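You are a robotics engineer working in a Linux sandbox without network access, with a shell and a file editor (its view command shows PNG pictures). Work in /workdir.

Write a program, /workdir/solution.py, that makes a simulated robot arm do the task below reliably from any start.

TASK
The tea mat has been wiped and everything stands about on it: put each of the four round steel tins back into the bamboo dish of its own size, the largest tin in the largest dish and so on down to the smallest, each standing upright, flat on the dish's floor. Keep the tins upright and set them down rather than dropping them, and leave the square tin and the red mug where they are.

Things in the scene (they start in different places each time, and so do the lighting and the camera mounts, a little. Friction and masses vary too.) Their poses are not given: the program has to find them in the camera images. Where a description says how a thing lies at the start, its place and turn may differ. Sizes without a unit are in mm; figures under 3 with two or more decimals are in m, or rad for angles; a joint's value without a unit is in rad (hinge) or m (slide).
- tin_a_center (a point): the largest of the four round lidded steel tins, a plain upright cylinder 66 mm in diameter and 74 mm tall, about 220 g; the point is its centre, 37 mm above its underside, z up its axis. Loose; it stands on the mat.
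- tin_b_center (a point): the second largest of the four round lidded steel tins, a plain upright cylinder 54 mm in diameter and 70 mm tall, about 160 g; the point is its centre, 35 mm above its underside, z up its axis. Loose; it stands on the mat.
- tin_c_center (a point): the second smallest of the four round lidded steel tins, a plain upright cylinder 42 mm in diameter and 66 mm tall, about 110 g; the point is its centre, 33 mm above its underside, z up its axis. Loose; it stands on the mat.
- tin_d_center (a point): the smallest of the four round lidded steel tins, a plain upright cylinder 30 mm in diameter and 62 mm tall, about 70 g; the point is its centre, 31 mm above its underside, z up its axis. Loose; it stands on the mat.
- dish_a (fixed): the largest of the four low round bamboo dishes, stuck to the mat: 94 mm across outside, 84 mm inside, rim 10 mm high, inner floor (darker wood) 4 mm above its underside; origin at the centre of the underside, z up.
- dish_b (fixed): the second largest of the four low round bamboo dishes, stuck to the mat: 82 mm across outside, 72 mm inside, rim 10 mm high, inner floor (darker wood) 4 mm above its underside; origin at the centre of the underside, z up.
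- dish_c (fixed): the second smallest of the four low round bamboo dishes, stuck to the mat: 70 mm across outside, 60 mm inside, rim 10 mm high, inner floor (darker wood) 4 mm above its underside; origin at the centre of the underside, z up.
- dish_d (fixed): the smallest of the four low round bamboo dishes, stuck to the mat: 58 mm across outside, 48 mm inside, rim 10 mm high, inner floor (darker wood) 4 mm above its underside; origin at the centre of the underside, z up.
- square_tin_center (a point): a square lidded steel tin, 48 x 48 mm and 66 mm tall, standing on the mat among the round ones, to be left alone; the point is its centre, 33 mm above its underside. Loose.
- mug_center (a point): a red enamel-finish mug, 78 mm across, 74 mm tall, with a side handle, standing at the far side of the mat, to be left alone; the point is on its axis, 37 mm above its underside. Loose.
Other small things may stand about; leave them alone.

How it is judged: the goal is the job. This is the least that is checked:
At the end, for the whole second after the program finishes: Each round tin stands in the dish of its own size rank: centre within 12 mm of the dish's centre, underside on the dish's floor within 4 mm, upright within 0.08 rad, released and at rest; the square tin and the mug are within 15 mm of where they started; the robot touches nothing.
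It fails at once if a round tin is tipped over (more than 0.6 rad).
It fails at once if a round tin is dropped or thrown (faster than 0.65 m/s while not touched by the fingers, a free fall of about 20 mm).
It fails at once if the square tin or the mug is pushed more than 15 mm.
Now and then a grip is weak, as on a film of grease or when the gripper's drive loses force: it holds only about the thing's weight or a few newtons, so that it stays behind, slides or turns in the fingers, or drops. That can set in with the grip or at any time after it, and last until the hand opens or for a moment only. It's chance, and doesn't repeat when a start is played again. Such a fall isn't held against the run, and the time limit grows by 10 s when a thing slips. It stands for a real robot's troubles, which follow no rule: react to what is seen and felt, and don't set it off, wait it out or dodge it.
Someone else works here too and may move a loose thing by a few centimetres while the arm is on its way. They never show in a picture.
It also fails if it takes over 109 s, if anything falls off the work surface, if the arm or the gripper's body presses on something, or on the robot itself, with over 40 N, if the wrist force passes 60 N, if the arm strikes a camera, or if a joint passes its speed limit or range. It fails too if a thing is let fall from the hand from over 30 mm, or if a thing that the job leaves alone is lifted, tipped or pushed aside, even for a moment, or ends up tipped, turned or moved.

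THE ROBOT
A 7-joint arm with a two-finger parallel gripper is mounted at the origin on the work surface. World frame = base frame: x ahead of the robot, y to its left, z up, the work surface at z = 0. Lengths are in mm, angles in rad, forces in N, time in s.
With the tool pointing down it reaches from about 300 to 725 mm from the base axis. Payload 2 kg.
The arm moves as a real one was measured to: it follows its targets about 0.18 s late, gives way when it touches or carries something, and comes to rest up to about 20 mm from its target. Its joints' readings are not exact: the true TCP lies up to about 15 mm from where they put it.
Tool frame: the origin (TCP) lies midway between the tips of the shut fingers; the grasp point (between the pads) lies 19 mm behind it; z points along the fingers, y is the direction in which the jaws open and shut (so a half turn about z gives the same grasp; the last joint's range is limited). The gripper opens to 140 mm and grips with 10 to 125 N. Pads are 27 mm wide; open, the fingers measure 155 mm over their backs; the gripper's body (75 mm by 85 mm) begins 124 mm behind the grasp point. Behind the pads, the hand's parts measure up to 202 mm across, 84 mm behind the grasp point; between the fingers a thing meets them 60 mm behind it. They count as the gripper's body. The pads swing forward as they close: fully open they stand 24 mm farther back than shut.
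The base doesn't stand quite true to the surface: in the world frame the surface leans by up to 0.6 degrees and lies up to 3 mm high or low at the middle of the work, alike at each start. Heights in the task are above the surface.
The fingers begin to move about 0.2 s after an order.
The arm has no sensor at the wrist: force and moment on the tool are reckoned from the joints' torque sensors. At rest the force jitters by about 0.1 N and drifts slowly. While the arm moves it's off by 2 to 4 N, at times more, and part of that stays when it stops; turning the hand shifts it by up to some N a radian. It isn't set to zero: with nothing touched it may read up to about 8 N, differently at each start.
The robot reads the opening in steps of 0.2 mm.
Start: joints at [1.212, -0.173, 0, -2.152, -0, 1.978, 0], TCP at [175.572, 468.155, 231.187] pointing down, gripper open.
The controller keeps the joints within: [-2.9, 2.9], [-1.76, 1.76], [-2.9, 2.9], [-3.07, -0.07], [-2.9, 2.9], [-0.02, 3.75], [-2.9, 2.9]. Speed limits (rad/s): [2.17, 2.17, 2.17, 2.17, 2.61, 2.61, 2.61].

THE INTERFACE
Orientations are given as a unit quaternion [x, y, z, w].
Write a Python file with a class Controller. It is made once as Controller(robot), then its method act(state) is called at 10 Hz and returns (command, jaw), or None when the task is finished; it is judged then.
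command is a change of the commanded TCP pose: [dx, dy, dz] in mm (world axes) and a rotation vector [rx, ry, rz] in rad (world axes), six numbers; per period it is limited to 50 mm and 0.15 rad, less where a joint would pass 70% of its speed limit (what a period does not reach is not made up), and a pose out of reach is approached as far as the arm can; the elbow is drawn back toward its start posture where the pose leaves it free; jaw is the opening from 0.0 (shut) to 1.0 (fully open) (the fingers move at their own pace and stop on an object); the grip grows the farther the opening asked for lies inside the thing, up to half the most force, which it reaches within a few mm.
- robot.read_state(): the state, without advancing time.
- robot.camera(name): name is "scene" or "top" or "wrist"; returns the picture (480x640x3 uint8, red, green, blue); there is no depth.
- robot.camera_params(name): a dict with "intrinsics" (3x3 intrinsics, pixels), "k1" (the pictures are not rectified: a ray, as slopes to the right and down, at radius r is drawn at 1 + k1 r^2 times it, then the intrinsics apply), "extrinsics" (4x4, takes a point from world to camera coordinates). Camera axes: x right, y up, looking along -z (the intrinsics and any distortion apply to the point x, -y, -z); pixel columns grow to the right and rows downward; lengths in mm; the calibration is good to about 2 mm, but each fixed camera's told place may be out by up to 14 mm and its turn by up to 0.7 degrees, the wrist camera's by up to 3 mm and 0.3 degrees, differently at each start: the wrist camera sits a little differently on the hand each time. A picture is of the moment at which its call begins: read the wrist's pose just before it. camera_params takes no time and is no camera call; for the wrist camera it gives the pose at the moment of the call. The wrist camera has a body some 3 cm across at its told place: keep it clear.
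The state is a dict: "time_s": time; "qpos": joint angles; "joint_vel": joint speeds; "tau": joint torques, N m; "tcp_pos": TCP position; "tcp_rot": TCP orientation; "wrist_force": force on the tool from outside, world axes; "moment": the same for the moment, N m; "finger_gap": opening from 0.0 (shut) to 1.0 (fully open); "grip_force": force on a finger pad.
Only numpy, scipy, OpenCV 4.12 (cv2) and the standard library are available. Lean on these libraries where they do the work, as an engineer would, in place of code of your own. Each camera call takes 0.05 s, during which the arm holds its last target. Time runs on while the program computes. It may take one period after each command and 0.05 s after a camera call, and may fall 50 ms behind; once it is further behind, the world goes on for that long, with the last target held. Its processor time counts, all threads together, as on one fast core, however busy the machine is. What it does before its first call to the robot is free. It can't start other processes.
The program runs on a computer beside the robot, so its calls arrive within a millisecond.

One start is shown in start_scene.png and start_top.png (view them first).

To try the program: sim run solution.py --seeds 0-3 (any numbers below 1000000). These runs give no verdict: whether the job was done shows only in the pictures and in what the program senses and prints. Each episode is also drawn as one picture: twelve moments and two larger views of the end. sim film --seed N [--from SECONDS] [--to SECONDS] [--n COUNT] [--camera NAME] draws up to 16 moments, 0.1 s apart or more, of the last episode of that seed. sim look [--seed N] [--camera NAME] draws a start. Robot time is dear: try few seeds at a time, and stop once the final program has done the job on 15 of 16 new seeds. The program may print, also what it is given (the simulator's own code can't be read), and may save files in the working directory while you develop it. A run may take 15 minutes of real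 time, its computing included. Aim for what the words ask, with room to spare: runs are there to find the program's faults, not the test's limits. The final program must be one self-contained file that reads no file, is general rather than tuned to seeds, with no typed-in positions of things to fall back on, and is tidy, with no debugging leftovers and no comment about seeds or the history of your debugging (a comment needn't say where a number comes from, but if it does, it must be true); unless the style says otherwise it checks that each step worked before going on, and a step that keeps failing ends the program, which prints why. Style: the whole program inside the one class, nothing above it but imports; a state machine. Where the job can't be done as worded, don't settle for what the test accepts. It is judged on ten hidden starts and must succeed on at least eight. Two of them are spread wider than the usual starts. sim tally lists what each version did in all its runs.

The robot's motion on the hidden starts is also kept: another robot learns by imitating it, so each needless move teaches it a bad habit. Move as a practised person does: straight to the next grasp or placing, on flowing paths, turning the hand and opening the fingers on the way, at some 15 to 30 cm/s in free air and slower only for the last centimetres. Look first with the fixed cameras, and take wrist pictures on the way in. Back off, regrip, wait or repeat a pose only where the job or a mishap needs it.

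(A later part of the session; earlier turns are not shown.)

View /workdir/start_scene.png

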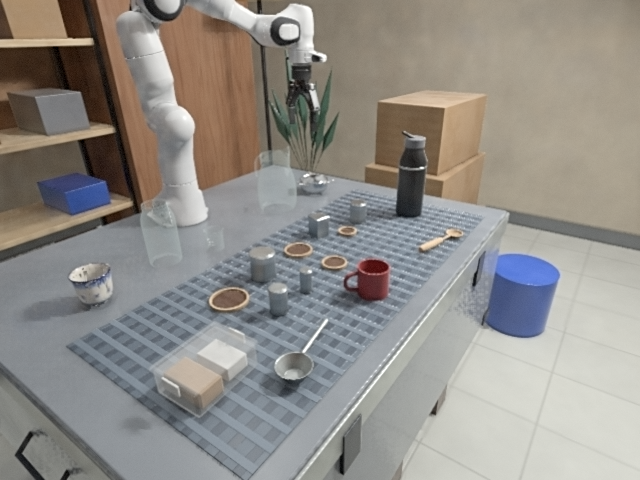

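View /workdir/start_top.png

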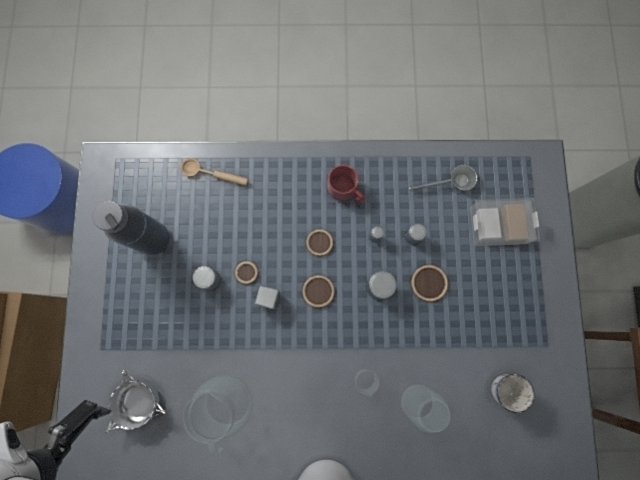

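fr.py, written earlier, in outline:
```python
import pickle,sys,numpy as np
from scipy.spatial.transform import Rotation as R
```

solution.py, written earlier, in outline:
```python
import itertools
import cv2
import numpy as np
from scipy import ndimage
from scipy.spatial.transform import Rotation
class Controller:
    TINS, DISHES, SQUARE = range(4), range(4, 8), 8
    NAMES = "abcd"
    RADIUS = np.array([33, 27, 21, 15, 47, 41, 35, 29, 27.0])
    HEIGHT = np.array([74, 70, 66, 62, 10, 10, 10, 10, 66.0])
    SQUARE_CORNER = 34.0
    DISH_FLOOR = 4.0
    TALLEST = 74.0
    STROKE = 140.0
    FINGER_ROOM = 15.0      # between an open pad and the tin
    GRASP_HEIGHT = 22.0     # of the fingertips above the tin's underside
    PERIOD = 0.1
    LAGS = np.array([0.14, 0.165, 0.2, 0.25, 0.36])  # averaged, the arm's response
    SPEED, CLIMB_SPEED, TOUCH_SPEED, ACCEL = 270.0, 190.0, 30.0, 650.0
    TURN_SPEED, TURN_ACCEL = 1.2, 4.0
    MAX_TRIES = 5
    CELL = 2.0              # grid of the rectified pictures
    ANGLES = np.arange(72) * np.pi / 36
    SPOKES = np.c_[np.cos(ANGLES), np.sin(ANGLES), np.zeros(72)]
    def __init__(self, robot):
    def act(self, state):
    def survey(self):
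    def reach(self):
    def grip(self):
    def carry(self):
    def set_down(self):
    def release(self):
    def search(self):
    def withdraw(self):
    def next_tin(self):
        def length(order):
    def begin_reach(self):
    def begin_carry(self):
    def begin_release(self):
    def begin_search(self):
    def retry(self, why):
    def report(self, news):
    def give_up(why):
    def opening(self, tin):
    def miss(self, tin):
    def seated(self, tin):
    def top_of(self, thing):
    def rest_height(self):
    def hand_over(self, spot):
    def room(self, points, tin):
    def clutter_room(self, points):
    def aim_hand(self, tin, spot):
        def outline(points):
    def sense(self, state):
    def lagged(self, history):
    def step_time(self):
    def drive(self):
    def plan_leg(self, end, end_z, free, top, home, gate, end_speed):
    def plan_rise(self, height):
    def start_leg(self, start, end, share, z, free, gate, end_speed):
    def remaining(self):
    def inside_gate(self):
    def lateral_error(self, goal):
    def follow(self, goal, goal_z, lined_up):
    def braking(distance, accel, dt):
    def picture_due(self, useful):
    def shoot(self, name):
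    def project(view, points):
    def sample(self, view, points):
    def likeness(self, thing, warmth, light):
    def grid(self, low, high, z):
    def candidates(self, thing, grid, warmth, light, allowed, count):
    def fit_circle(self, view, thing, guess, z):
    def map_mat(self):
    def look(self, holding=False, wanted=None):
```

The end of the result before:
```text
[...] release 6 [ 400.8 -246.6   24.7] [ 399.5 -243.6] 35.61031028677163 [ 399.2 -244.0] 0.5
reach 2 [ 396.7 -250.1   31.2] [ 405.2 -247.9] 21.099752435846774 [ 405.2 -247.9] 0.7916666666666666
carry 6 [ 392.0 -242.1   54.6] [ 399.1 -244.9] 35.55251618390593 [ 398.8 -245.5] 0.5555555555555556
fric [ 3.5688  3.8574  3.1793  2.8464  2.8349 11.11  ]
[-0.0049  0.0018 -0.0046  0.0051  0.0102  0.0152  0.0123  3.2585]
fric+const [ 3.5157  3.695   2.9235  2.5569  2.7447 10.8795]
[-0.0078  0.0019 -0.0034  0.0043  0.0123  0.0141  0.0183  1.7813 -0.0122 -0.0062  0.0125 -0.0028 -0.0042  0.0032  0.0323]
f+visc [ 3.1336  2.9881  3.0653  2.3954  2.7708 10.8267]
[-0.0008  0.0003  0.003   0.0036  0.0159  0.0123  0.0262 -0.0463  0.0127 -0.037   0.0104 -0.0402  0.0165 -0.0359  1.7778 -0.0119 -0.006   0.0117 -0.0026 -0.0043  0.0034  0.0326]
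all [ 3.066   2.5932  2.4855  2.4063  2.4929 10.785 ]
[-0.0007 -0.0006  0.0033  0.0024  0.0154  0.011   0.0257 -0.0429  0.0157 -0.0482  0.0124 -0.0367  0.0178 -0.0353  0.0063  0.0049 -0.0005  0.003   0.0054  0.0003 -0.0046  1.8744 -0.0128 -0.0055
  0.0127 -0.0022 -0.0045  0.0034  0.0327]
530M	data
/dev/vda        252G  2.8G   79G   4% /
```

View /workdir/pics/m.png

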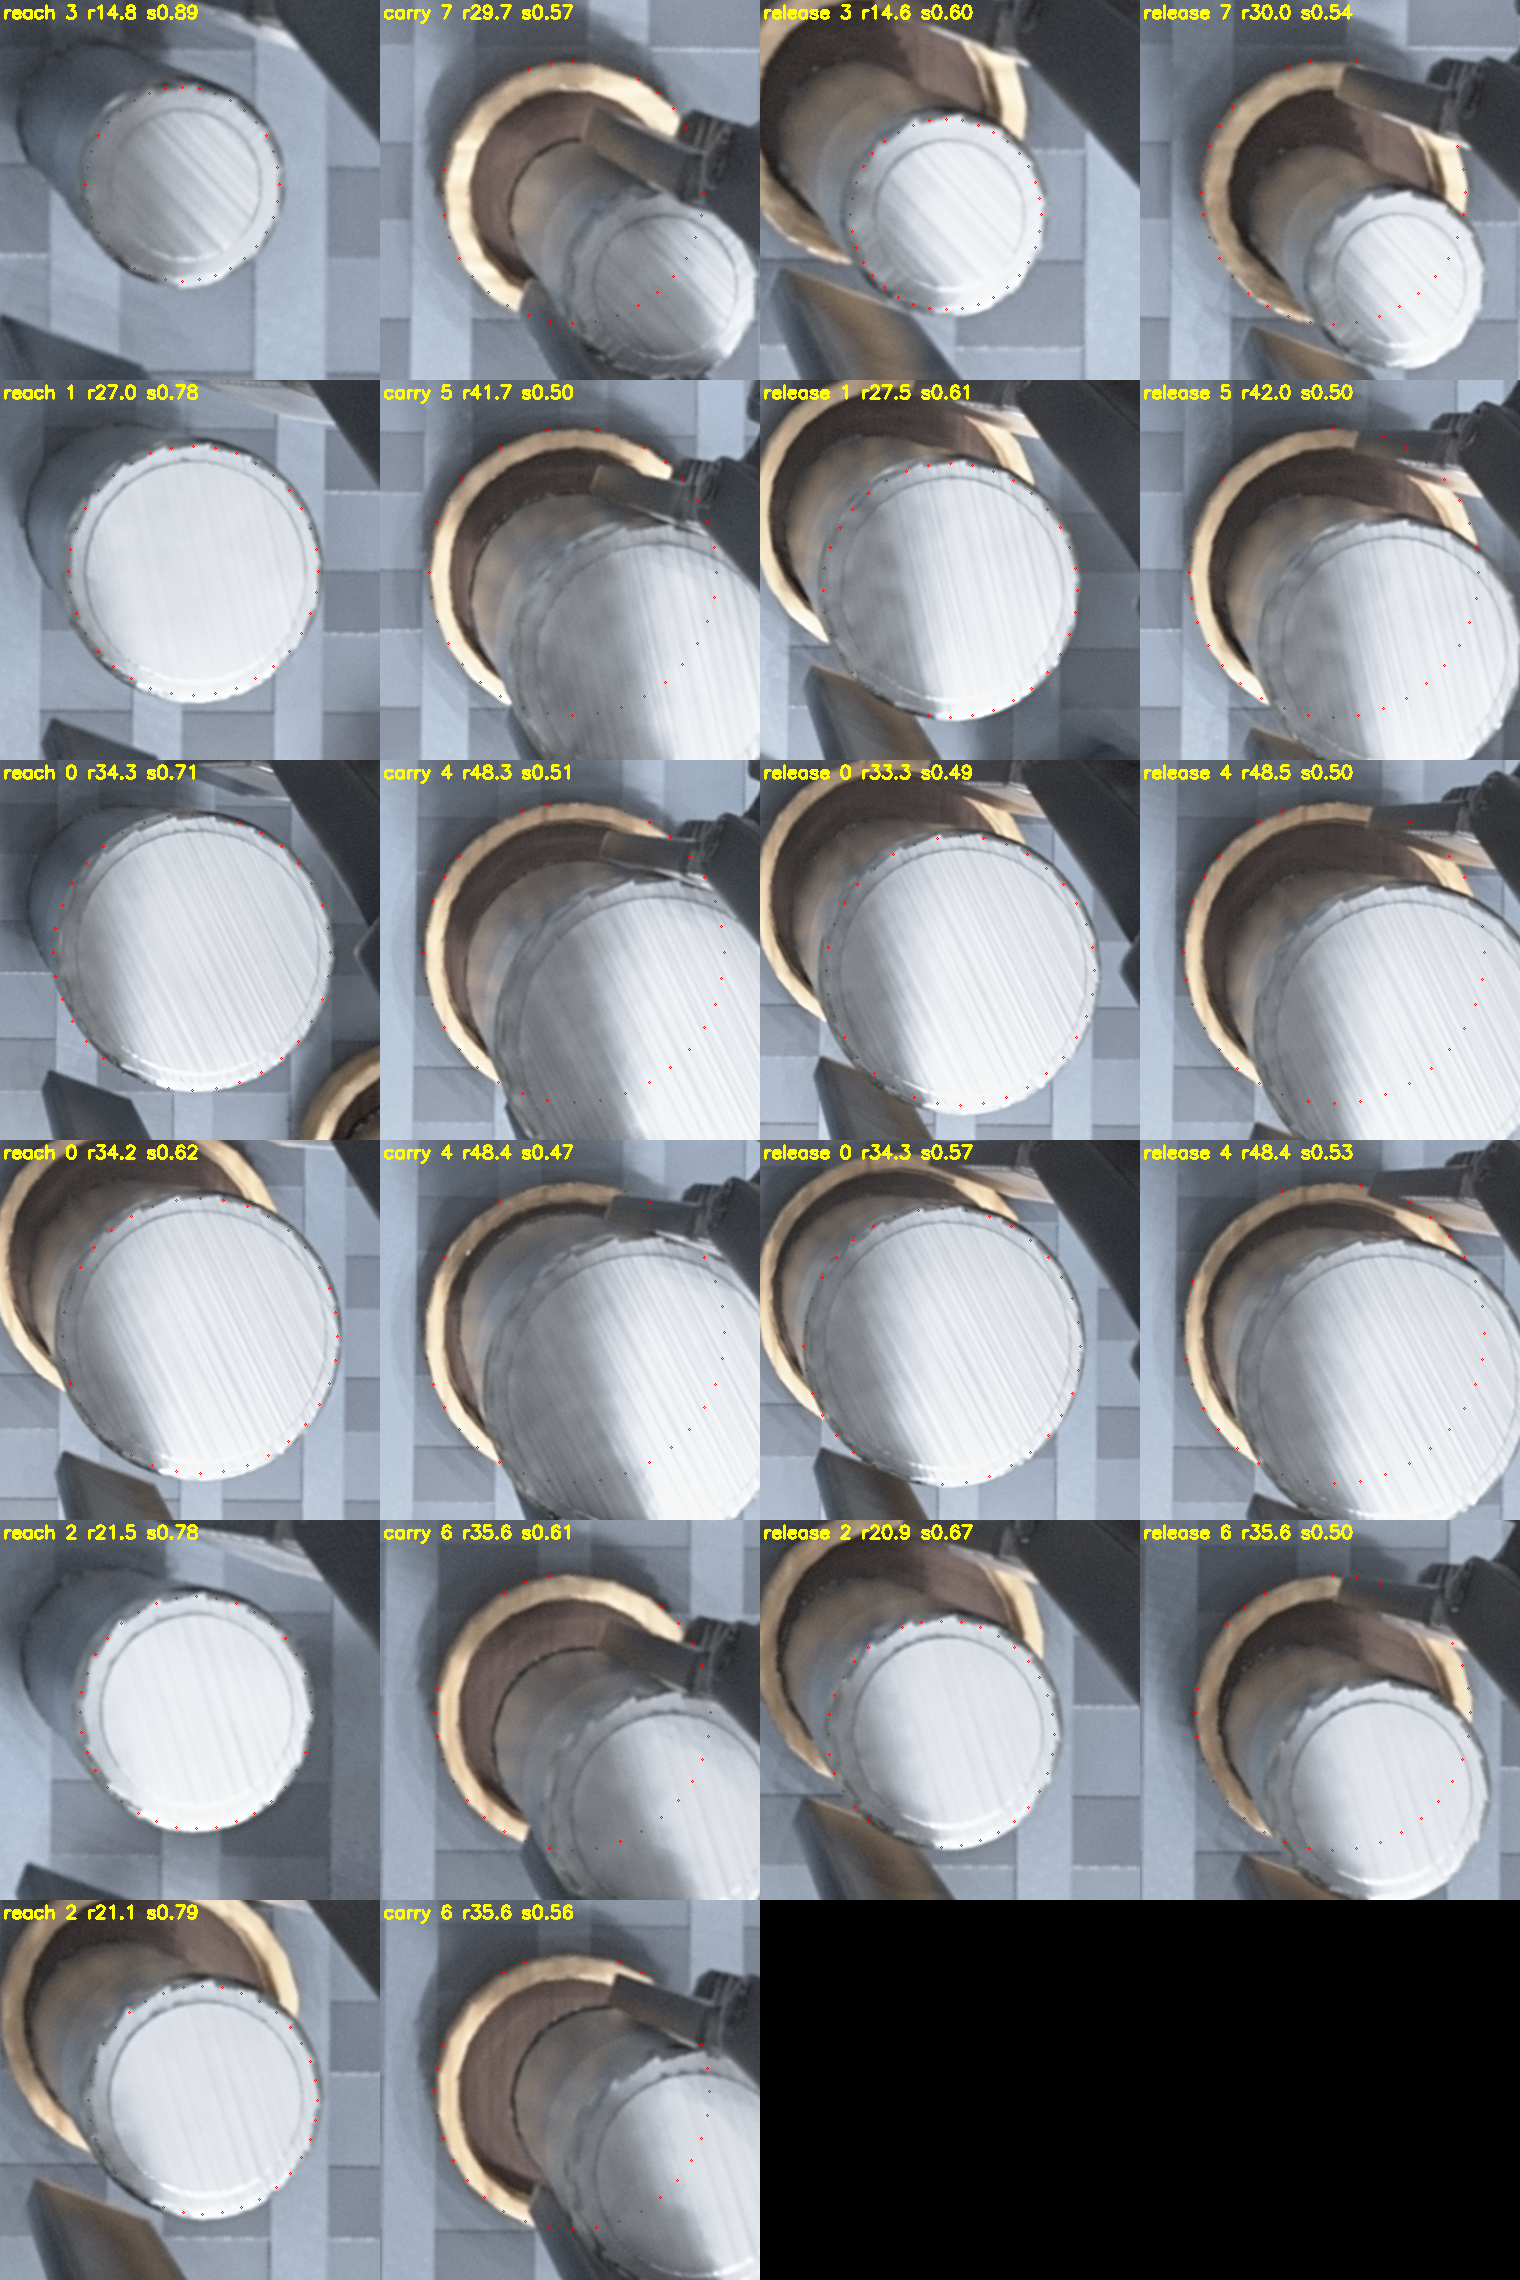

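```bash
cd /workdir; cat > an7.py <<'E'
import pickle,sys,numpy as np,cv2
from scipy.optimize import least_squares
from scipy.spatial.transform import Rotation as R
from solution import Controller
from fr import jac
np.set_printoptions(precision=1,suppress=True,linewidth=250,floatmode='fixed')
for run in sys.argv[1:]:
    L,V=pickle.load(open(f'data/run_{run}/log.pkl','rb'));c=Controller(None);O=[]
    t=np.array([e['now'] for e in L])
    for i,v in enumerate(V[:-1]):
        if v['name']!='wrist':continue
        e=L[np.abs(t-v['t']).argmin()];v=dict(v,image=np.load(v['image']))
        for th in range(4,8):
            if e['seen'][th]!=e['now']:continue
            ce,r,sz,sh=c.fit_circle(v,th,e['place'][th],13)
            if sh>.8:O.append((th-4,np.r_[ce,13],r,v['eye'],v['pose'],v['tool'],jac(e['st']['qpos'],v['pose'][:3])[0]))
    def res(x,mode):
        out=[]
        for k,p,r,eye,pose,tool,J in O:
            d=J@(x[12:19]/1000);rot=R.from_rotvec(d[3:]);mount=R.from_rotvec(tool@x[19:22]/1000)
            e2=pose[:3]+d[:3]+rot.apply(eye-pose[:3]);ray=(rot*mount).apply(p-eye);P=x[3*k:3*k+3];s=(P[2]-e2[2])/ray[2]
            out+=[*(e2+s*ray-P)[:2],(r*s-c.RADIUS[k+4]-x[22])*2]
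        return np.r_[out,x[12:19]/30*mode,x[19:22]/3,(x[2:12:3]-x[2:12:3].mean())/3]
    x0=np.r_[np.c_[L[-1]['place'][4:8],[13]*4].ravel(),np.zeros(11)]
    for mode in (1000,1):
        s=least_squares(res,x0,args=(mode,));print(run,len(O),'rms',round(np.sqrt((s.fun**2).mean()),2),'z',s.x[2:12:3],'dq',s.x[12:19],'mount',s.x[19:22],'rbias',round(s.x[22],2))
    print('   tool err mid',[ (O[j][6]@s.x[12:19]/1000*[1,1,1,1e3,1e3,1e3]) for j in (0,len(O)//2,-1)])
E
python3 an7.py b89479 d17306 62b7af bb5f28 89240c
```

```text
b89479 12 rms 0.31 z [16.6 15.3 15.5 12.8] dq [ 0.0  0.0 -0.0 -0.0  0.0 -0.0  0.0] mount [ 1.6  1.1 -0.0] rbias 0.27
b89479 12 rms 0.21 z [12.1 11.8 11.3  9.9] dq [ 0.1  4.4 -4.5 -7.2 13.2 -4.9 -8.7] mount [ 0.7  1.0 -0.3] rbias -0.06
   tool err mid [array([-5.4, -2.7, -6.1,  0.5, 18.7, -3.2]), array([-5.4,  3.3, -6.0, 16.4,  9.8, -3.8]), array([-5.4,  2.8, -6.4, 15.7, 11.2, -3.0])]
d17306 10 rms 0.29 z [13.8 15.0 15.0 16.2] dq [ 0.0  0.0 -0.0 -0.0  0.0 -0.0 -0.0] mount [ 1.0 -0.3 -0.2] rbias 0.32
d17306 10 rms 0.22 z [11.6 12.3 12.1 13.2] dq [ -0.1   4.5  -1.1  -4.5  11.5  -2.6 -14.9] mount [ 0.3 -0.6 -0.1] rbias 0.13
   tool err mid [array([-4.6,  0.2, -4.3,  3.7, 13.8,  6.8]), array([-4.4,  1.2, -5.2,  6.6, 13.6,  7.6]), array([-2.5,  3.7, -4.4, 13.0,  5.2,  6.8])]
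62b7af 19 rms 0.57 z [17.5 20.2 15.7 16.6] dq [ 0.0 -0.0 -0.0  0.0  0.0  0.0 -0.0] mount [ 0.8  4.6 -1.9] rbias 0.29
62b7af 19 rms 0.23 z [12.4 14.0 11.6 11.6] dq [  0.3   6.0  -5.7  -2.3  18.5   4.5 -20.6] mount [ 0.1  0.0 -0.2] rbias 0.29
   tool err mid [array([-1.6,  1.3, -3.7,  9.1, 12.7,  6.4]), array([-0.8,  0.5, -3.9, 11.8, -1.5,  3.3]), array([-0.0,  1.7, -3.5, 14.6, -3.2,  3.8])]
bb5f28 12 rms 0.49 z [11.7 16.5 16.9 14.3] dq [-0.0  0.0  0.0 -0.0 -0.0 -0.0 -0.0] mount [ 1.0  1.0 -1.3] rbias 0.64
bb5f28 12 rms 0.35 z [1.4 3.3 3.7 2.9] dq [ -0.3  12.5  16.5 -17.9  16.1  14.1 -20.4] mount [ 0.3  0.2 -0.2] rbias 0.47
   tool err mid [array([ -9.9,  11.3, -15.6,  10.0,  20.5,  26.6]), array([ -3.1,  14.7, -13.7,  19.0,  10.7,  25.8]), array([ -5.5,  12.7, -12.9,  15.2,  14.2,  26.4])]
89240c 14 rms 0.49 z [20.8 16.7 18.6 19.0] dq [ 0.0  0.0 -0.0 -0.0 -0.0 -0.0 -0.0] mount [ 3.4 -2.2 -2.9] rbias 0.3
89240c 14 rms 0.26 z [12.0 10.3 10.9 10.5] dq [  0.7   9.5  -0.6  -4.5  19.2   1.5 -23.9] mount [ 2.0  0.6 -0.6] rbias 0.37
   tool err mid [array([-3.6,  4.0, -7.8, 12.5, 12.9, 14.0]), array([-4.2,  3.7, -6.5, 12.7, 13.9, 12.0]), array([-3.6,  5.3, -8.1, 17.1, 12.5, 14.6])]
```

```bash
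cd /workdir; cat > an8.py <<'E'
import pickle,sys,numpy as np,cv2
from solution import Controller
np.set_printoptions(precision=1,suppress=True,linewidth=250,floatmode='fixed')
c=Controller(None);tiles=[]
for run in sys.argv[1:]:
  L,V=pickle.load(open(f'data/run_{run}/log.pkl','rb'));row=[];n=0
  for i,v in enumerate(V):
    if v['name']!='wrist' or v['state'] not in('carry','release'): continue
    v=dict(v,image=np.load(v['image']));k=v['tin']
    p=v['pose'][:3]+v['tool']@[v['offset'],0,v['hang']-c.HEIGHT[k]]
    ce,r,sz,sh=c.fit_circle(v,k,p[:2],p[2]);o=v['tool'].T@(np.r_[sz,p[2]]-v['pose'][:3])
    row.append(f"{o[0]:4.1f},{o[1]:4.1f}({sh*100:.0f})");n+=1
    if n in(1,7) and len(tiles)<40:
        im=v['image'][230:480,130:380,::-1].copy()
        for q in c.project(v,np.r_[sz,p[2]]+c.SPOKES[::2]*c.RADIUS[k]):cv2.circle(im,(int(q[0]-130),int(q[1]-230)),1,(0,0,255))
        tiles.append(im)
    if v['state']=='release': print(run,k,f"{v['offset']:.1f} |",' '.join(row));row=[];n=0
while len(tiles)%8: tiles.append(tiles[0]*0)
cv2.imwrite('pics/m.png',np.vstack([np.hstack(tiles[i:i+8]) for i in range(0,len(tiles),8)]))
E
python3 an8.py b89479 d17306 62b7af bb5f28 89240c
```

View /workdir/pics/m.png

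```text
b89479 1 -2.9 | -1.0, 1.2(54) -1.0, 1.2(51) -0.9, 1.3(58) -1.0, 1.4(64) -0.8, 1.4(65) -1.1, 1.4(62) -0.9, 1.2(60) -0.9, 1.2(58) -1.0, 1.3(60) -1.0, 1.3(58) -1.0, 1.3(58) -0.5, 0.9(79)
b89479 0 0.7 |  1.5, 1.4(57)  1.5, 1.4(54)  1.5, 1.5(44)  1.1, 4.2(42)  1.1, 1.3(47)  0.2, 1.4(54)  0.0, 1.3(56)  0.1, 1.5(44) -1.2, 2.0(42) -1.4, 0.2(53)
b89479 3 -1.4 | -1.5, 2.1(56) -1.5, 2.2(56) -1.7, 2.1(56) -1.7, 2.1(58) -1.8, 1.9(46) -2.2, 2.1(46) -1.6, 2.0(57) -1.7, 2.0(53) -1.1, 1.4(46) -1.6, 2.3(54) -1.5, 2.1(57) -0.3, 0.4(68)
b89479 2 -0.6 | -0.8, 0.6(62) -0.7, 0.7(62) -0.5, 0.7(65) -0.5, 0.7(64) -0.6, 0.8(61) -0.5, 0.9(67) -0.7, 0.7(61) -0.7, 0.5(62) -0.6, 0.6(65)  0.1, 0.9(74)
d17306 3 -1.3 | -1.0, 0.2(51) -0.2, 0.5(50) -0.1, 0.5(56) -0.2, 0.5(49) -0.3, 0.5(51) -0.5, 0.2(47) -0.2, 0.1(38) -0.2, 0.1(50) -0.2,-0.1(40)  1.1, 1.1(35)  0.1, 0.3(57)  0.2, 0.4(56)  0.1, 0.4(61)  0.2, 0.6(54) -0.2, 0.3(42)  0.1, 0.4(53)  1.2, 0.7(75)
d17306 1 -0.6 |  0.7, 0.4(68)  0.7, 0.5(68)  0.9, 0.5(65)  1.1, 0.5(62)  0.8, 0.5(49)  1.3, 0.9(57)  1.1, 0.1(60)  1.2, 0.3(51)  0.7, 0.3(62)  0.8, 0.5(61)  1.2, 0.9(50)  2.6,-0.2(54)
d17306 0 -1.2 |  1.5,-0.0(58)  1.5, 0.1(60)  1.3,-0.1(58)  1.7,-0.5(54)  1.5,-0.5(43)  1.3,-0.5(50)  1.3, 0.2(46)  1.0,-0.7(42)  1.1,-0.7(46) -0.5,-0.6(50)  0.3,-2.6(54)
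d17306 2 -1.9 | -1.1,-0.1(53) -0.8,-0.4(53) -0.2,-0.1(49) -0.7,-0.6(54) -0.5,-0.6(44) -0.0,-0.1(51) -0.5,-0.5(47) -0.4,-0.1(50)  0.1,-0.1(57) -0.1, 0.1(60) -0.4,-0.6(56) -0.1, 0.0(61)  2.7, 1.0(56)
62b7af 3 -0.9 | -1.0, 4.6(64) -1.0, 4.7(71) -1.0, 4.7(68) -1.0, 5.1(54) -0.8, 4.9(58) -0.2, 5.3(54)  0.0, 5.4(61)  0.6, 5.5(58)  0.4, 5.0(62)  0.3, 5.3(61)  0.3, 5.2(72)  0.2, 5.1(69)  0.2, 5.2(72)  1.6, 4.3(64)
62b7af 1 -0.5 |  0.3, 4.7(62)  0.3, 4.8(61)  0.9, 4.9(58)  0.7, 4.9(65)  0.7, 5.0(61)  0.3, 4.8(62)  0.7, 4.9(51)  0.1, 4.7(58)  0.2, 4.2(58)  0.4, 5.0(61)  0.1, 4.1(61)  0.2, 4.3(57)  0.8, 4.5(56)  1.0, 3.9(64)
62b7af 0 -0.1 |  0.7, 3.5(58)  0.8, 3.6(58)  1.0, 3.6(61)  1.4, 3.9(54)  2.1, 4.4(47)  1.7, 4.6(49)  1.1, 4.3(47)  1.1, 4.0(49)  0.6, 3.5(39)  1.1, 3.9(49)  2.0, 3.4(58)
62b7af 0 0.7 | -2.1, 4.0(35)  2.5, 4.7(46) -3.6, 3.1(60) -3.3, 3.5(64) -3.6, 3.0(61) -4.2, 1.7(72)
62b7af 2 -1.4 | -0.9, 4.4(60) -0.7, 5.1(57) -0.5, 5.3(61) -0.3, 5.5(64) -0.4, 5.3(65) -0.7, 5.0(62) -0.6, 5.0(64) -0.7, 5.0(62) -0.6, 5.0(69) -0.5, 5.1(61) -0.5, 5.0(56) -0.5, 5.1(57) -0.5, 5.0(65) -1.1, 4.8(62)
62b7af 2 0.2 |  2.2, 5.2(49)  2.0, 4.9(54)  2.3, 4.9(56)  2.0, 4.7(58)  2.4, 4.9(49)  3.1, 4.5(61)
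bb5f28 2 -2.8 | -0.8, 0.5(64) -1.0, 0.5(61) -0.8, 0.5(68) -0.8, 0.6(65) -1.9,-0.1(58) -1.8, 0.1(67) -2.3, 0.5(61) -2.7, 0.9(61) -2.2, 0.3(62) -1.9, 0.2(47) -3.7, 0.5(49) -3.5,-1.6(62)
bb5f28 1 -1.7 |  0.1, 0.8(65)  0.2, 0.8(65)  0.6, 0.8(64)  0.8, 0.8(62)  0.9, 0.6(58)  0.3, 0.6(54)  0.2, 0.7(54) -0.1, 0.7(54)  0.2, 0.9(46)  0.4, 1.3(50)  1.0, 1.6(46) -0.9,-0.9(60)
bb5f28 0 -1.8 | -0.1, 0.5(61)  0.1, 0.5(61)  0.5, 0.1(67)  0.1, 0.4(65)  0.0, 0.3(62) -0.0, 0.1(57) -0.1, 0.1(67)  0.1, 0.2(61)  0.1, 0.4(58) -0.5, 2.1(49) -1.4, 0.1(49) -1.1,-1.0(58)
bb5f28 3 -0.3 |  0.3,-0.7(56)  0.2,-0.5(60)  0.8,-0.8(54)  0.9,-0.6(54)  1.0,-0.5(56)  0.6,-0.5(46)  0.5,-0.1(49)  0.6,-0.8(50)  0.0,-0.6(44) -0.0, 0.4(51) -1.8,-0.4(40)  0.6,-1.2(54)
89240c 0 -2.6 | -0.6, 1.9(62) -0.9, 2.0(64) -0.8, 2.0(67) -0.5, 1.8(72) -0.6, 1.6(64) -0.5, 1.6(64) -0.3, 2.2(67) -0.4, 1.6(65) -0.5, 1.6(64) -0.7, 1.6(62) -0.7, 1.5(64) -0.2, 2.1(56) -0.2, 2.0(50) -0.4, 2.2(43) -0.1, 2.6(46)  0.2, 2.0(49)  0.2, 2.1(46)  0.3, 2.6(44)  0.1, 2.5(51)  0.7, 0.7(62)
89240c 3 0.1 |  0.8, 2.0(62)  1.2, 1.0(62)  1.2, 0.9(64)  1.2, 2.0(62)  1.3, 1.8(54)  1.2, 0.8(58)  1.4, 2.0(60)  1.6, 1.2(54)  1.2, 2.1(58)  1.1, 1.9(57)  1.3, 2.2(54)  2.3, 0.3(76)
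89240c 1 0.6 |  1.2, 0.5(60)  1.2, 0.7(62)  1.5, 0.8(67)  1.7, 0.7(65)  1.7, 0.8(64)  1.7, 0.7(64)  1.2, 0.3(64)  1.3, 0.4(65)  1.6, 0.7(68)  1.5, 0.7(62)  2.0, 0.5(74)
89240c 2 -0.4 |  1.2, 2.2(58)  1.8, 1.5(57)  1.4, 2.3(54)  0.7, 2.1(44)  1.9, 1.5(58)  2.2, 1.7(53)  1.2, 1.5(50)  0.7, 0.8(42)  1.9, 1.7(46)  1.4, 2.1(51)  1.4, 1.5(56)  1.4, 1.6(57)  1.4, 2.0(51)  0.2, 0.8(62)
```

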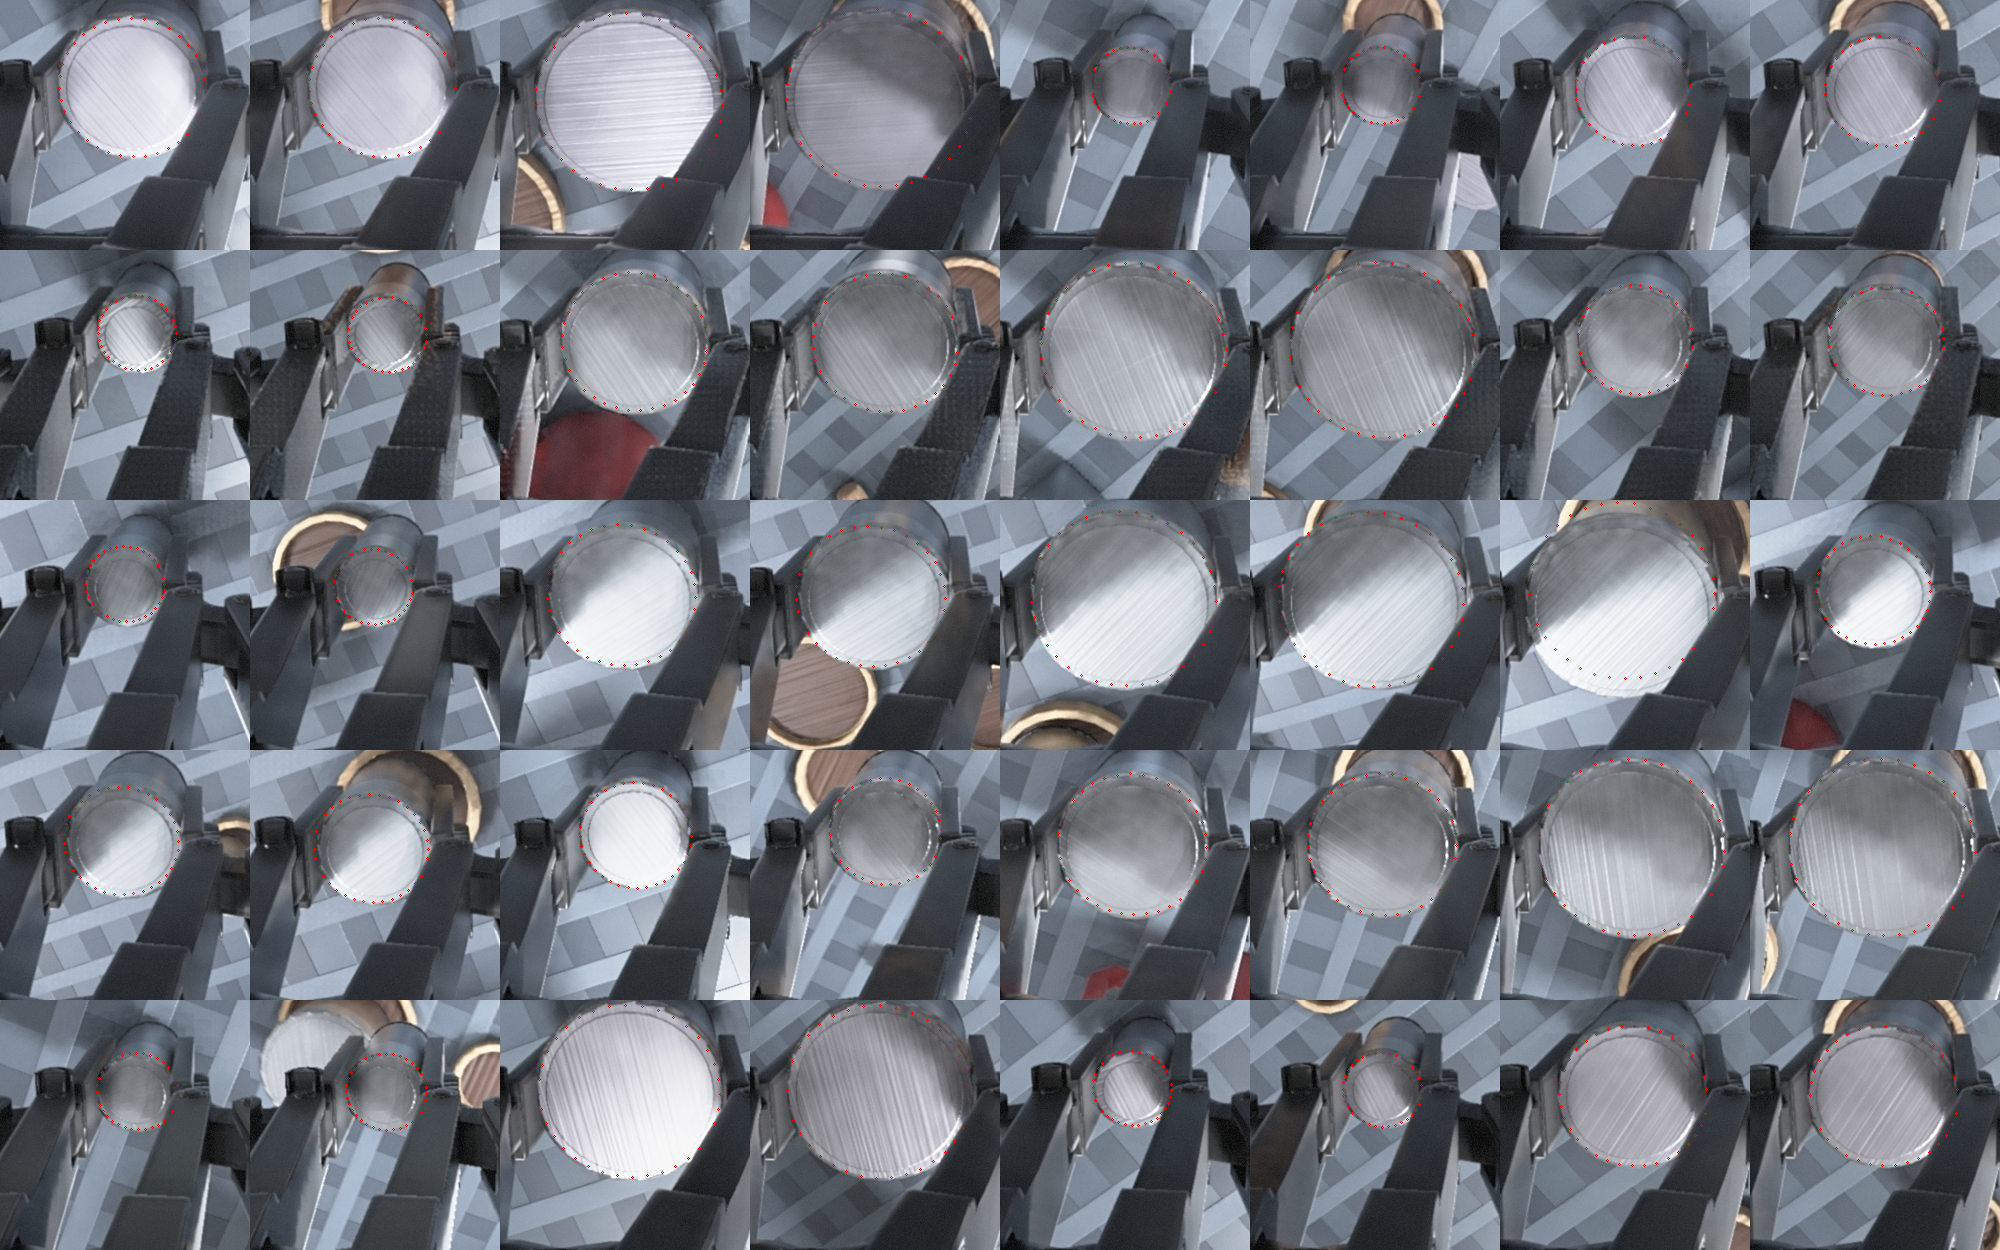

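```bash
cd /workdir; cat > id2.py <<'E'
import pickle,sys,numpy as np
from fr import jac
np.set_printoptions(precision=3,suppress=True,linewidth=200)
LAG=np.array([.14,.165,.2,.25,.36]);TAU=np.arange(.05,.8,.1)
runs=[]
for run in sys.argv[1:]:
    L,V=pickle.load(open(f'data/run_{run}/log.pkl','rb'))
    t=np.array([e['st']['time_s'] for e in L]);now=np.array([e['now'] for e in L]);P=np.array([e['pose'] for e in L])
    S=np.array([e.get('sent',e['ref']+e['bias']) for e in L]);RF=np.array([e['ref'] for e in L])
    Js=np.array([jac(e['st']['qpos'],e['pose'][:3])[0] for e in L])
    runs.append((L,t,now,P,S,RF,Js))
def lagged(now,X,t,taus):
    kt=np.c_[now,now+.1-1e-4].ravel();kc=np.stack([np.r_[X[:1],X[:-1]],X],1).reshape(2*len(X),-1)
    return np.array([[np.interp(t-d,kt,k) for k in kc.T] for d in taus]).mean(0).T.reshape(len(t),*X.shape[1:])
def cyl(P):
    a=np.arctan2(P[:,1],P[:,0]);B=np.zeros((len(P),3,3));B[:,0,0]=B[:,1,1]=np.cos(a);B[:,0,1]=np.sin(a);B[:,1,0]=-np.sin(a);B[:,2,2]=1;return B
def build(mode,eps):
    XS=[];YS=[];RID=[]
    for n,(L,t,now,P,S,RF,Js) in enumerate(runs):
        dt=np.diff(now,prepend=-.1);Vr=np.diff(RF,axis=0,prepend=RF[:1])/dt[:,None];Ac=np.diff(Vr,axis=0,prepend=Vr[:1])/dt[:,None]
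        B=cyl(RF);F=[];sg=np.zeros(7);sc=np.zeros(3)
        for i in range(len(L)):
            load=np.zeros((3,1));load[2]=(L[i]['state'] in('carry','set_down'))*[2.2,1.6,1.1,.7][L[i]['tin']]
            J=Js[i];w=np.linalg.pinv(J*np.array([1,1,1,300,300,300])[:,None])@(Vr[i]*[1,1,1,300,300,300]);sg=np.clip(sg+w*dt[i]/eps,-1,1)
            vc=B[i]@Vr[i,:3];ac=B[i]@Ac[i,:3];sc=np.clip(sc+vc*dt[i]/(eps*500),-1,1);U=B[i].T
            cols=[load,U*vc,U*ac] if 'a' in mode else [load,U*vc]
            if 'j' in mode: cols+=[J[:3]*sg]
            if 'c' in mode: cols+=[U*sc,U[:,[0]]*sc[2],U[:,[2]]*sc[0]]
            if 'x' in mode: cols+=[U[:,[0]]*vc[2],U[:,[2]]*vc[0]]
            if 'v' in mode: cols+=[J[:3]*w]
            F.append(np.hstack(cols))
        F=lagged(now,np.array(F),t,LAG);Y=(lagged(now,S,t,LAG)-P)[:,:3]
        ok=np.array([e['state'] in('reach','carry') for e in L]);B=cyl(P)
        C=np.zeros((len(L),3,3*len(runs)));C[:,:,3*n:3*n+3]=np.eye(3)
        XS.append(np.concatenate([B@F,C],2)[ok]);YS.append((B@Y[...,None])[ok,:,0])
    return np.concatenate(XS),np.concatenate(YS)
for mode in ('','c','cx','cxa','j','jx','jxa','jva'):
  for eps in (.003,.01,.03):
    X,Y=build(mode,eps);x=np.linalg.lstsq(X.reshape(-1,X.shape[2]),Y.ravel())[0]
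    print(mode,eps,Y.std(0),(Y-X@x).std(0),x[:-3*len(runs)], x[-3*len(runs):].reshape(-1,3).mean(0))
E
python3 id2.py b89479 d17306 62b7af bb5f28 89240c
```

```text
 0.003 [5.328 5.826 3.555] [5.036 3.344 3.063] [ 2.335  0.028 -0.041 -0.003] [ 2.037 -0.533  2.269]
 0.01 [5.328 5.826 3.555] [5.036 3.344 3.063] [ 2.335  0.028 -0.041 -0.003] [ 2.037 -0.533  2.269]
 0.03 [5.328 5.826 3.555] [5.036 3.344 3.063] [ 2.335  0.028 -0.041 -0.003] [ 2.037 -0.533  2.269]
c 0.003 [5.328 5.826 3.555] [3.259 3.35  3.047] [ 2.333  0.018 -0.042  0.001  0.208  0.081 -0.55  -4.289 -0.025] [ 1.498 -0.559  2.209]
c 0.01 [5.328 5.826 3.555] [3.1   3.288 3.032] [ 2.357  0.018 -0.036  0.001  0.325 -1.161 -0.669 -4.392  0.144] [ 1.646 -0.615  2.186]
c 0.03 [5.328 5.826 3.555] [2.567 3.188 2.997] [ 2.441  0.024 -0.035  0.003 -0.186 -1.678 -0.996 -5.149  0.184] [ 1.495 -0.99   2.086]
cx 0.003 [5.328 5.826 3.555] [3.228 3.35  2.873] [ 2.515  0.017 -0.042 -0.     0.204  0.082 -0.492 -3.681  0.969 -0.008 -0.022] [ 1.566 -0.56   2.089]
cx 0.01 [5.328 5.826 3.555] [3.069 3.287 2.841] [ 2.526  0.017 -0.036 -0.     0.352 -1.161 -0.585 -3.846  1.038 -0.007 -0.022] [ 1.682 -0.616  2.084]
cx 0.03 [5.328 5.826 3.555] [2.548 3.188 2.826] [ 2.559  0.023 -0.035  0.001 -0.164 -1.678 -0.911 -4.79   0.854 -0.005 -0.02 ] [ 1.528 -0.99   2.048]
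cxa 0.003 [5.328 5.826 3.555] [3.221 3.023 2.236] [ 2.567  0.016 -0.046 -0.01   0.002  0.005  0.005  0.274  0.619  0.316 -3.667  0.662 -0.008 -0.019] [ 1.609 -0.756  2.282]
cxa 0.01 [5.328 5.826 3.555] [3.061 3.023 2.22 ] [ 2.567  0.016 -0.04  -0.011  0.002  0.005  0.006  0.431 -0.639  0.411 -3.83   0.704 -0.007 -0.019] [ 1.725 -0.609  2.27 ]
cxa 0.03 [5.328 5.826 3.555] [2.55  2.957 2.188] [ 2.494  0.023 -0.038 -0.014  0.     0.004  0.006 -0.148 -1.205  0.781 -4.799  0.68  -0.005 -0.019] [ 1.529 -0.889  2.385]
j 0.003 [5.328 5.826 3.555] [3.803 2.789 3.001] [ 2.323  0.038 -0.037  0.001 -0.002  0.     0.     0.001  0.009  0.013  0.   ] [ 1.057 -0.83   2.151]
j 0.01 [5.328 5.826 3.555] [3.427 2.723 3.013] [ 2.252  0.045 -0.037  0.007 -0.001 -0.    -0.    -0.002  0.009  0.01   0.   ] [ 0.769 -1.048  1.807]
j 0.03 [5.328 5.826 3.555] [2.61  2.871 2.966] [ 2.383  0.044 -0.038  0.007 -0.001 -0.001 -0.001 -0.001  0.008  0.015 -0.   ] [ 0.602 -1.238  1.81 ]
jx 0.003 [5.328 5.826 3.555] [3.542 2.802 2.924] [ 2.52   0.02  -0.037 -0.001 -0.002 -0.002  0.     0.003  0.009  0.009  0.    -0.02  -0.027] [ 1.621 -0.829  2.316]
jx 0.01 [5.328 5.826 3.555] [3.38  2.728 2.99 ] [ 2.3    0.037 -0.037  0.006 -0.001 -0.001 -0.    -0.001  0.009  0.008 -0.    -0.011 -0.009] [ 1.137 -1.052  1.969]
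jx 0.03 [5.328 5.826 3.555] [2.575 2.864 2.949] [ 2.458  0.04  -0.038  0.007 -0.001 -0.001 -0.001  0.     0.008  0.015 -0.     0.001 -0.013] [ 0.848 -1.24   1.977]
jxa 0.003 [5.328 5.826 3.555] [3.609 2.607 2.218] [ 2.605  0.021 -0.04  -0.01   0.002  0.004  0.005 -0.001 -0.     0.001  0.003  0.008  0.009 -0.    -0.022 -0.022] [ 1.651 -0.841  2.421]
jxa 0.01 [5.328 5.826 3.555] [3.482 2.525 2.281] [ 2.424  0.035 -0.039 -0.005  0.001  0.004  0.005 -0.002  0.001  0.001 -0.     0.009  0.009 -0.    -0.013 -0.007] [ 1.293 -0.99   2.209]
jxa 0.03 [5.328 5.826 3.555] [2.654 2.679 2.369] [ 2.53   0.041 -0.04  -0.003 -0.002  0.004  0.005 -0.001  0.001  0.     0.001  0.009  0.016 -0.     0.002 -0.009] [ 0.962 -1.085  2.316]
jva 0.003 [5.328 5.826 3.555] [3.324 2.642 2.187] [ 2.53   0.005  0.039 -0.05   0.002  0.004  0.006 -0.002  0.001  0.002  0.002  0.007  0.01   0.    -0.089  0.046 -0.072  0.04   0.007  0.062  0.   ] [ 2.175 -0.822  2.136]
jva 0.01 [5.328 5.826 3.555] [3.133 2.575 2.281] [ 2.433  0.013  0.029 -0.039  0.001  0.004  0.006 -0.002  0.002  0.002 -0.001  0.008  0.01  -0.    -0.075  0.035 -0.063  0.035  0.025  0.046  0.   ] [ 1.904 -0.896  2.116]
jva 0.03 [5.328 5.826 3.555] [2.56  2.544 2.349] [ 2.523  0.042 -0.001 -0.011 -0.002  0.003  0.005  0.     0.001 -0.002  0.001  0.005  0.017 -0.    -0.048  0.008 -0.026  0.003  0.092  0.001  0.   ] [ 1.229 -1.051  2.197]
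```

```bash
cd /workdir; sed -i 's/^for mode in .*/for mode in ("ca","ja","jca"):/; s/for eps in (.003,.01,.03)/for eps in (.02,.04,.06,.1,.15)/' id2.py; python3 id2.py b89479 d17306 62b7af bb5f28 89240c; echo DAHL; sed 's|sg=np.clip(sg+w\*dt\[i\]/eps,-1,1)|sg=sg+(np.sign(w)-sg)*(1-np.exp(-abs(w)*dt[i]/eps))|; s|sc=np.clip(sc+vc\*dt\[i\]/(eps\*500),-1,1)|sc=sc+(np.sign(vc)-sc)*(1-np.exp(-abs(vc)*dt[i]/eps/500))|' id2.py > id3.py;  python3 id3.py b89479 d17306 62b7af bb5f28 89240c
```

```text
ca 0.02 [5.328 5.826 3.555] [2.714 2.979 2.388] [ 2.409  0.02  -0.038 -0.012  0.001  0.004  0.006  0.098 -1.077  0.613 -4.928 -0.004] [ 1.587 -0.794  2.393]
ca 0.04 [5.328 5.826 3.555] [2.592 2.939 2.383] [ 2.383  0.026 -0.038 -0.012 -0.001  0.004  0.006 -0.442 -1.305  0.683 -5.279  0.099] [ 1.419 -0.957  2.424]
ca 0.06 [5.328 5.826 3.555] [2.978 2.9   2.393] [ 2.403  0.029 -0.037 -0.01  -0.002  0.004  0.006 -0.727 -1.515  0.485 -5.228  0.188] [ 1.611 -1.087  2.36 ]
ca 0.1 [5.328 5.826 3.555] [4.013 2.921 2.398] [ 2.428  0.031 -0.038 -0.007 -0.002  0.004  0.005 -0.886 -1.422 -0.045 -4.43   0.303] [ 2.033 -1.077  2.27 ]
ca 0.15 [5.328 5.826 3.555] [4.289 2.97  2.387] [ 2.446  0.031 -0.039 -0.007 -0.002  0.004  0.005 -0.823 -1.15  -0.332 -5.371  0.398] [ 1.136 -1.004  2.16 ]
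ja 0.02 [5.328 5.826 3.555] [3.043 2.579 2.353] [ 2.413  0.045 -0.04  -0.003 -0.001  0.004  0.005 -0.001  0.001  0.001 -0.     0.01   0.014 -0.   ] [ 0.762 -1.028  2.081]
ja 0.04 [5.328 5.826 3.555] [2.491 2.762 2.424] [ 2.515  0.042 -0.04  -0.003 -0.003  0.004  0.005 -0.003  0.002  0.002  0.001  0.008  0.017 -0.   ] [ 0.859 -1.13   2.264]
ja 0.06 [5.328 5.826 3.555] [2.547 2.857 2.48 ] [ 2.507  0.04  -0.04  -0.003 -0.004  0.004  0.005 -0.005  0.002  0.003  0.002  0.005  0.017 -0.   ] [ 1.04  -1.069  2.333]
ja 0.1 [5.328 5.826 3.555] [3.514 2.873 2.475] [ 2.547  0.041 -0.04  -0.004 -0.004  0.004  0.004 -0.006  0.001  0.005  0.001  0.004  0.015 -0.   ] [ 1.248 -0.841  2.195]
ja 0.15 [5.328 5.826 3.555] [3.992 2.947 2.437] [ 2.56   0.041 -0.041 -0.004 -0.003  0.004  0.004 -0.005  0.     0.004  0.002  0.002  0.016 -0.   ] [ 1.291 -0.469  2.249]
jca 0.02 [5.328 5.826 3.555] [2.683 2.52  2.188] [ 2.492  0.032 -0.043 -0.012  0.     0.004  0.006 -0.006  0.003 -0.    -0.001  0.008  0.005 -0.     0.249  3.389 -0.068 -3.622  0.644] [ 1.263 -1.169  2.176]
jca 0.04 [5.328 5.826 3.555] [2.346 2.722 2.321] [ 2.453  0.037 -0.041 -0.01  -0.002  0.004  0.006 -0.006  0.002  0.001  0.001  0.006  0.01  -0.    -0.328  2.108  0.576 -2.477  0.402] [ 1.181 -1.182  2.41 ]
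jca 0.06 [5.328 5.826 3.555] [2.494 2.826 2.413] [ 2.447  0.039 -0.039 -0.008 -0.004  0.004  0.006 -0.002  0.001  0.003  0.002  0.006  0.014 -0.    -0.626 -1.668  0.873 -1.379  0.239] [ 1.157 -1.054  2.44 ]
jca 0.1 [5.328 5.826 3.555] [3.439 2.821 2.465] [ 2.486  0.045 -0.039 -0.004 -0.005  0.004  0.005 -0.003 -0.001  0.005  0.001  0.005  0.017 -0.    -0.706 -1.839  1.494  0.806 -0.008] [ 1.135 -0.845  2.231]
jca 0.15 [5.328 5.826 3.555] [3.937 2.877 2.456] [ 2.516  0.041 -0.039 -0.005 -0.004  0.004  0.005 -0.001 -0.001  0.005  0.003  0.003  0.015 -0.    -0.966 -2.2    0.974 -0.544 -0.342] [ 1.462 -0.443  2.621]
DAHL
ca 0.02 [5.328 5.826 3.555] [2.752 2.994 2.392] [ 2.413  0.021 -0.038 -0.012  0.001  0.004  0.006  0.063 -1.064  0.573 -5.006 -0.036] [ 1.583 -0.692  2.39 ]
ca 0.04 [5.328 5.826 3.555] [2.621 2.947 2.391] [ 2.404  0.026 -0.037 -0.011 -0.     0.004  0.006 -0.426 -1.378  0.627 -5.583  0.089] [ 1.566 -0.884  2.385]
ca 0.06 [5.328 5.826 3.555] [2.806 2.929 2.394] [ 2.402  0.028 -0.037 -0.01  -0.001  0.004  0.006 -0.71  -1.477  0.556 -5.992  0.18 ] [ 1.629 -0.977  2.362]
ca 0.1 [5.328 5.826 3.555] [3.281 2.932 2.396] [ 2.401  0.03  -0.038 -0.009 -0.002  0.004  0.006 -0.991 -1.494  0.42  -6.791  0.315] [ 1.731 -1.048  2.326]
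ca 0.15 [5.328 5.826 3.555] [3.681 2.956 2.394] [ 2.401  0.031 -0.039 -0.008 -0.002  0.004  0.006 -1.181 -1.385  0.318 -7.834  0.448] [ 1.752 -1.048  2.301]
ja 0.02 [5.328 5.826 3.555] [3.123 2.451 2.301] [ 2.426  0.044 -0.04  -0.005 -0.001  0.003  0.006 -0.001  0.002  0.001  0.     0.013  0.015 -0.   ] [ 0.845 -0.992  2.218]
ja 0.04 [5.328 5.826 3.555] [2.62  2.592 2.365] [ 2.474  0.042 -0.041 -0.005 -0.002  0.004  0.006 -0.002  0.002  0.001  0.002  0.015  0.018 -0.   ] [ 0.933 -1.015  2.381]
ja 0.06 [5.328 5.826 3.555] [2.521 2.719 2.407] [ 2.493  0.041 -0.041 -0.004 -0.003  0.004  0.005 -0.003  0.002  0.003  0.003  0.014  0.02  -0.   ] [ 1.077 -1.014  2.477]
ja 0.1 [5.328 5.826 3.555] [2.849 2.855 2.439] [ 2.506  0.041 -0.041 -0.004 -0.003  0.004  0.005 -0.004  0.002  0.004  0.003  0.013  0.023 -0.   ] [ 1.217 -0.946  2.505]
ja 0.15 [5.328 5.826 3.555] [3.307 2.934 2.443] [ 2.515  0.041 -0.042 -0.004 -0.003  0.004  0.005 -0.004  0.002  0.003  0.004  0.013  0.025 -0.   ] [ 1.221 -0.838  2.465]
jca 0.02 [5.328 5.826 3.555] [2.742 2.345 2.164] [ 2.531  0.032 -0.043 -0.012  0.     0.004  0.006 -0.007  0.004 -0.002  0.     0.011  0.006  0.     0.214  4.948 -0.516 -3.787  0.781] [ 1.408 -1.264  2.254]
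jca 0.04 [5.328 5.826 3.555] [2.44  2.574 2.264] [ 2.485  0.036 -0.042 -0.011 -0.001  0.004  0.006 -0.004  0.003  0.     0.001  0.013  0.011 -0.    -0.241  1.875 -0.168 -3.143  0.666] [ 1.323 -1.058  2.433]
jca 0.06 [5.328 5.826 3.555] [2.441 2.719 2.338] [ 2.462  0.038 -0.041 -0.009 -0.003  0.004  0.006 -0.002  0.003  0.002  0.002  0.015  0.014 -0.    -0.541 -0.523  0.024 -2.495  0.567] [ 1.33  -0.971  2.527]
jca 0.1 [5.328 5.826 3.555] [2.797 2.827 2.406] [ 2.452  0.041 -0.04  -0.007 -0.004  0.004  0.006  0.     0.002  0.004  0.003  0.015  0.02  -0.    -0.902 -2.439  0.488 -1.393  0.372] [ 1.367 -0.882  2.597]
jca 0.15 [5.328 5.826 3.555] [3.243 2.87  2.428] [ 2.456  0.042 -0.04  -0.006 -0.004  0.004  0.006  0.003  0.002  0.004  0.004  0.017  0.024 -0.    -1.243 -3.587  0.909 -0.871  0.149] [ 1.414 -0.754  2.657]
```

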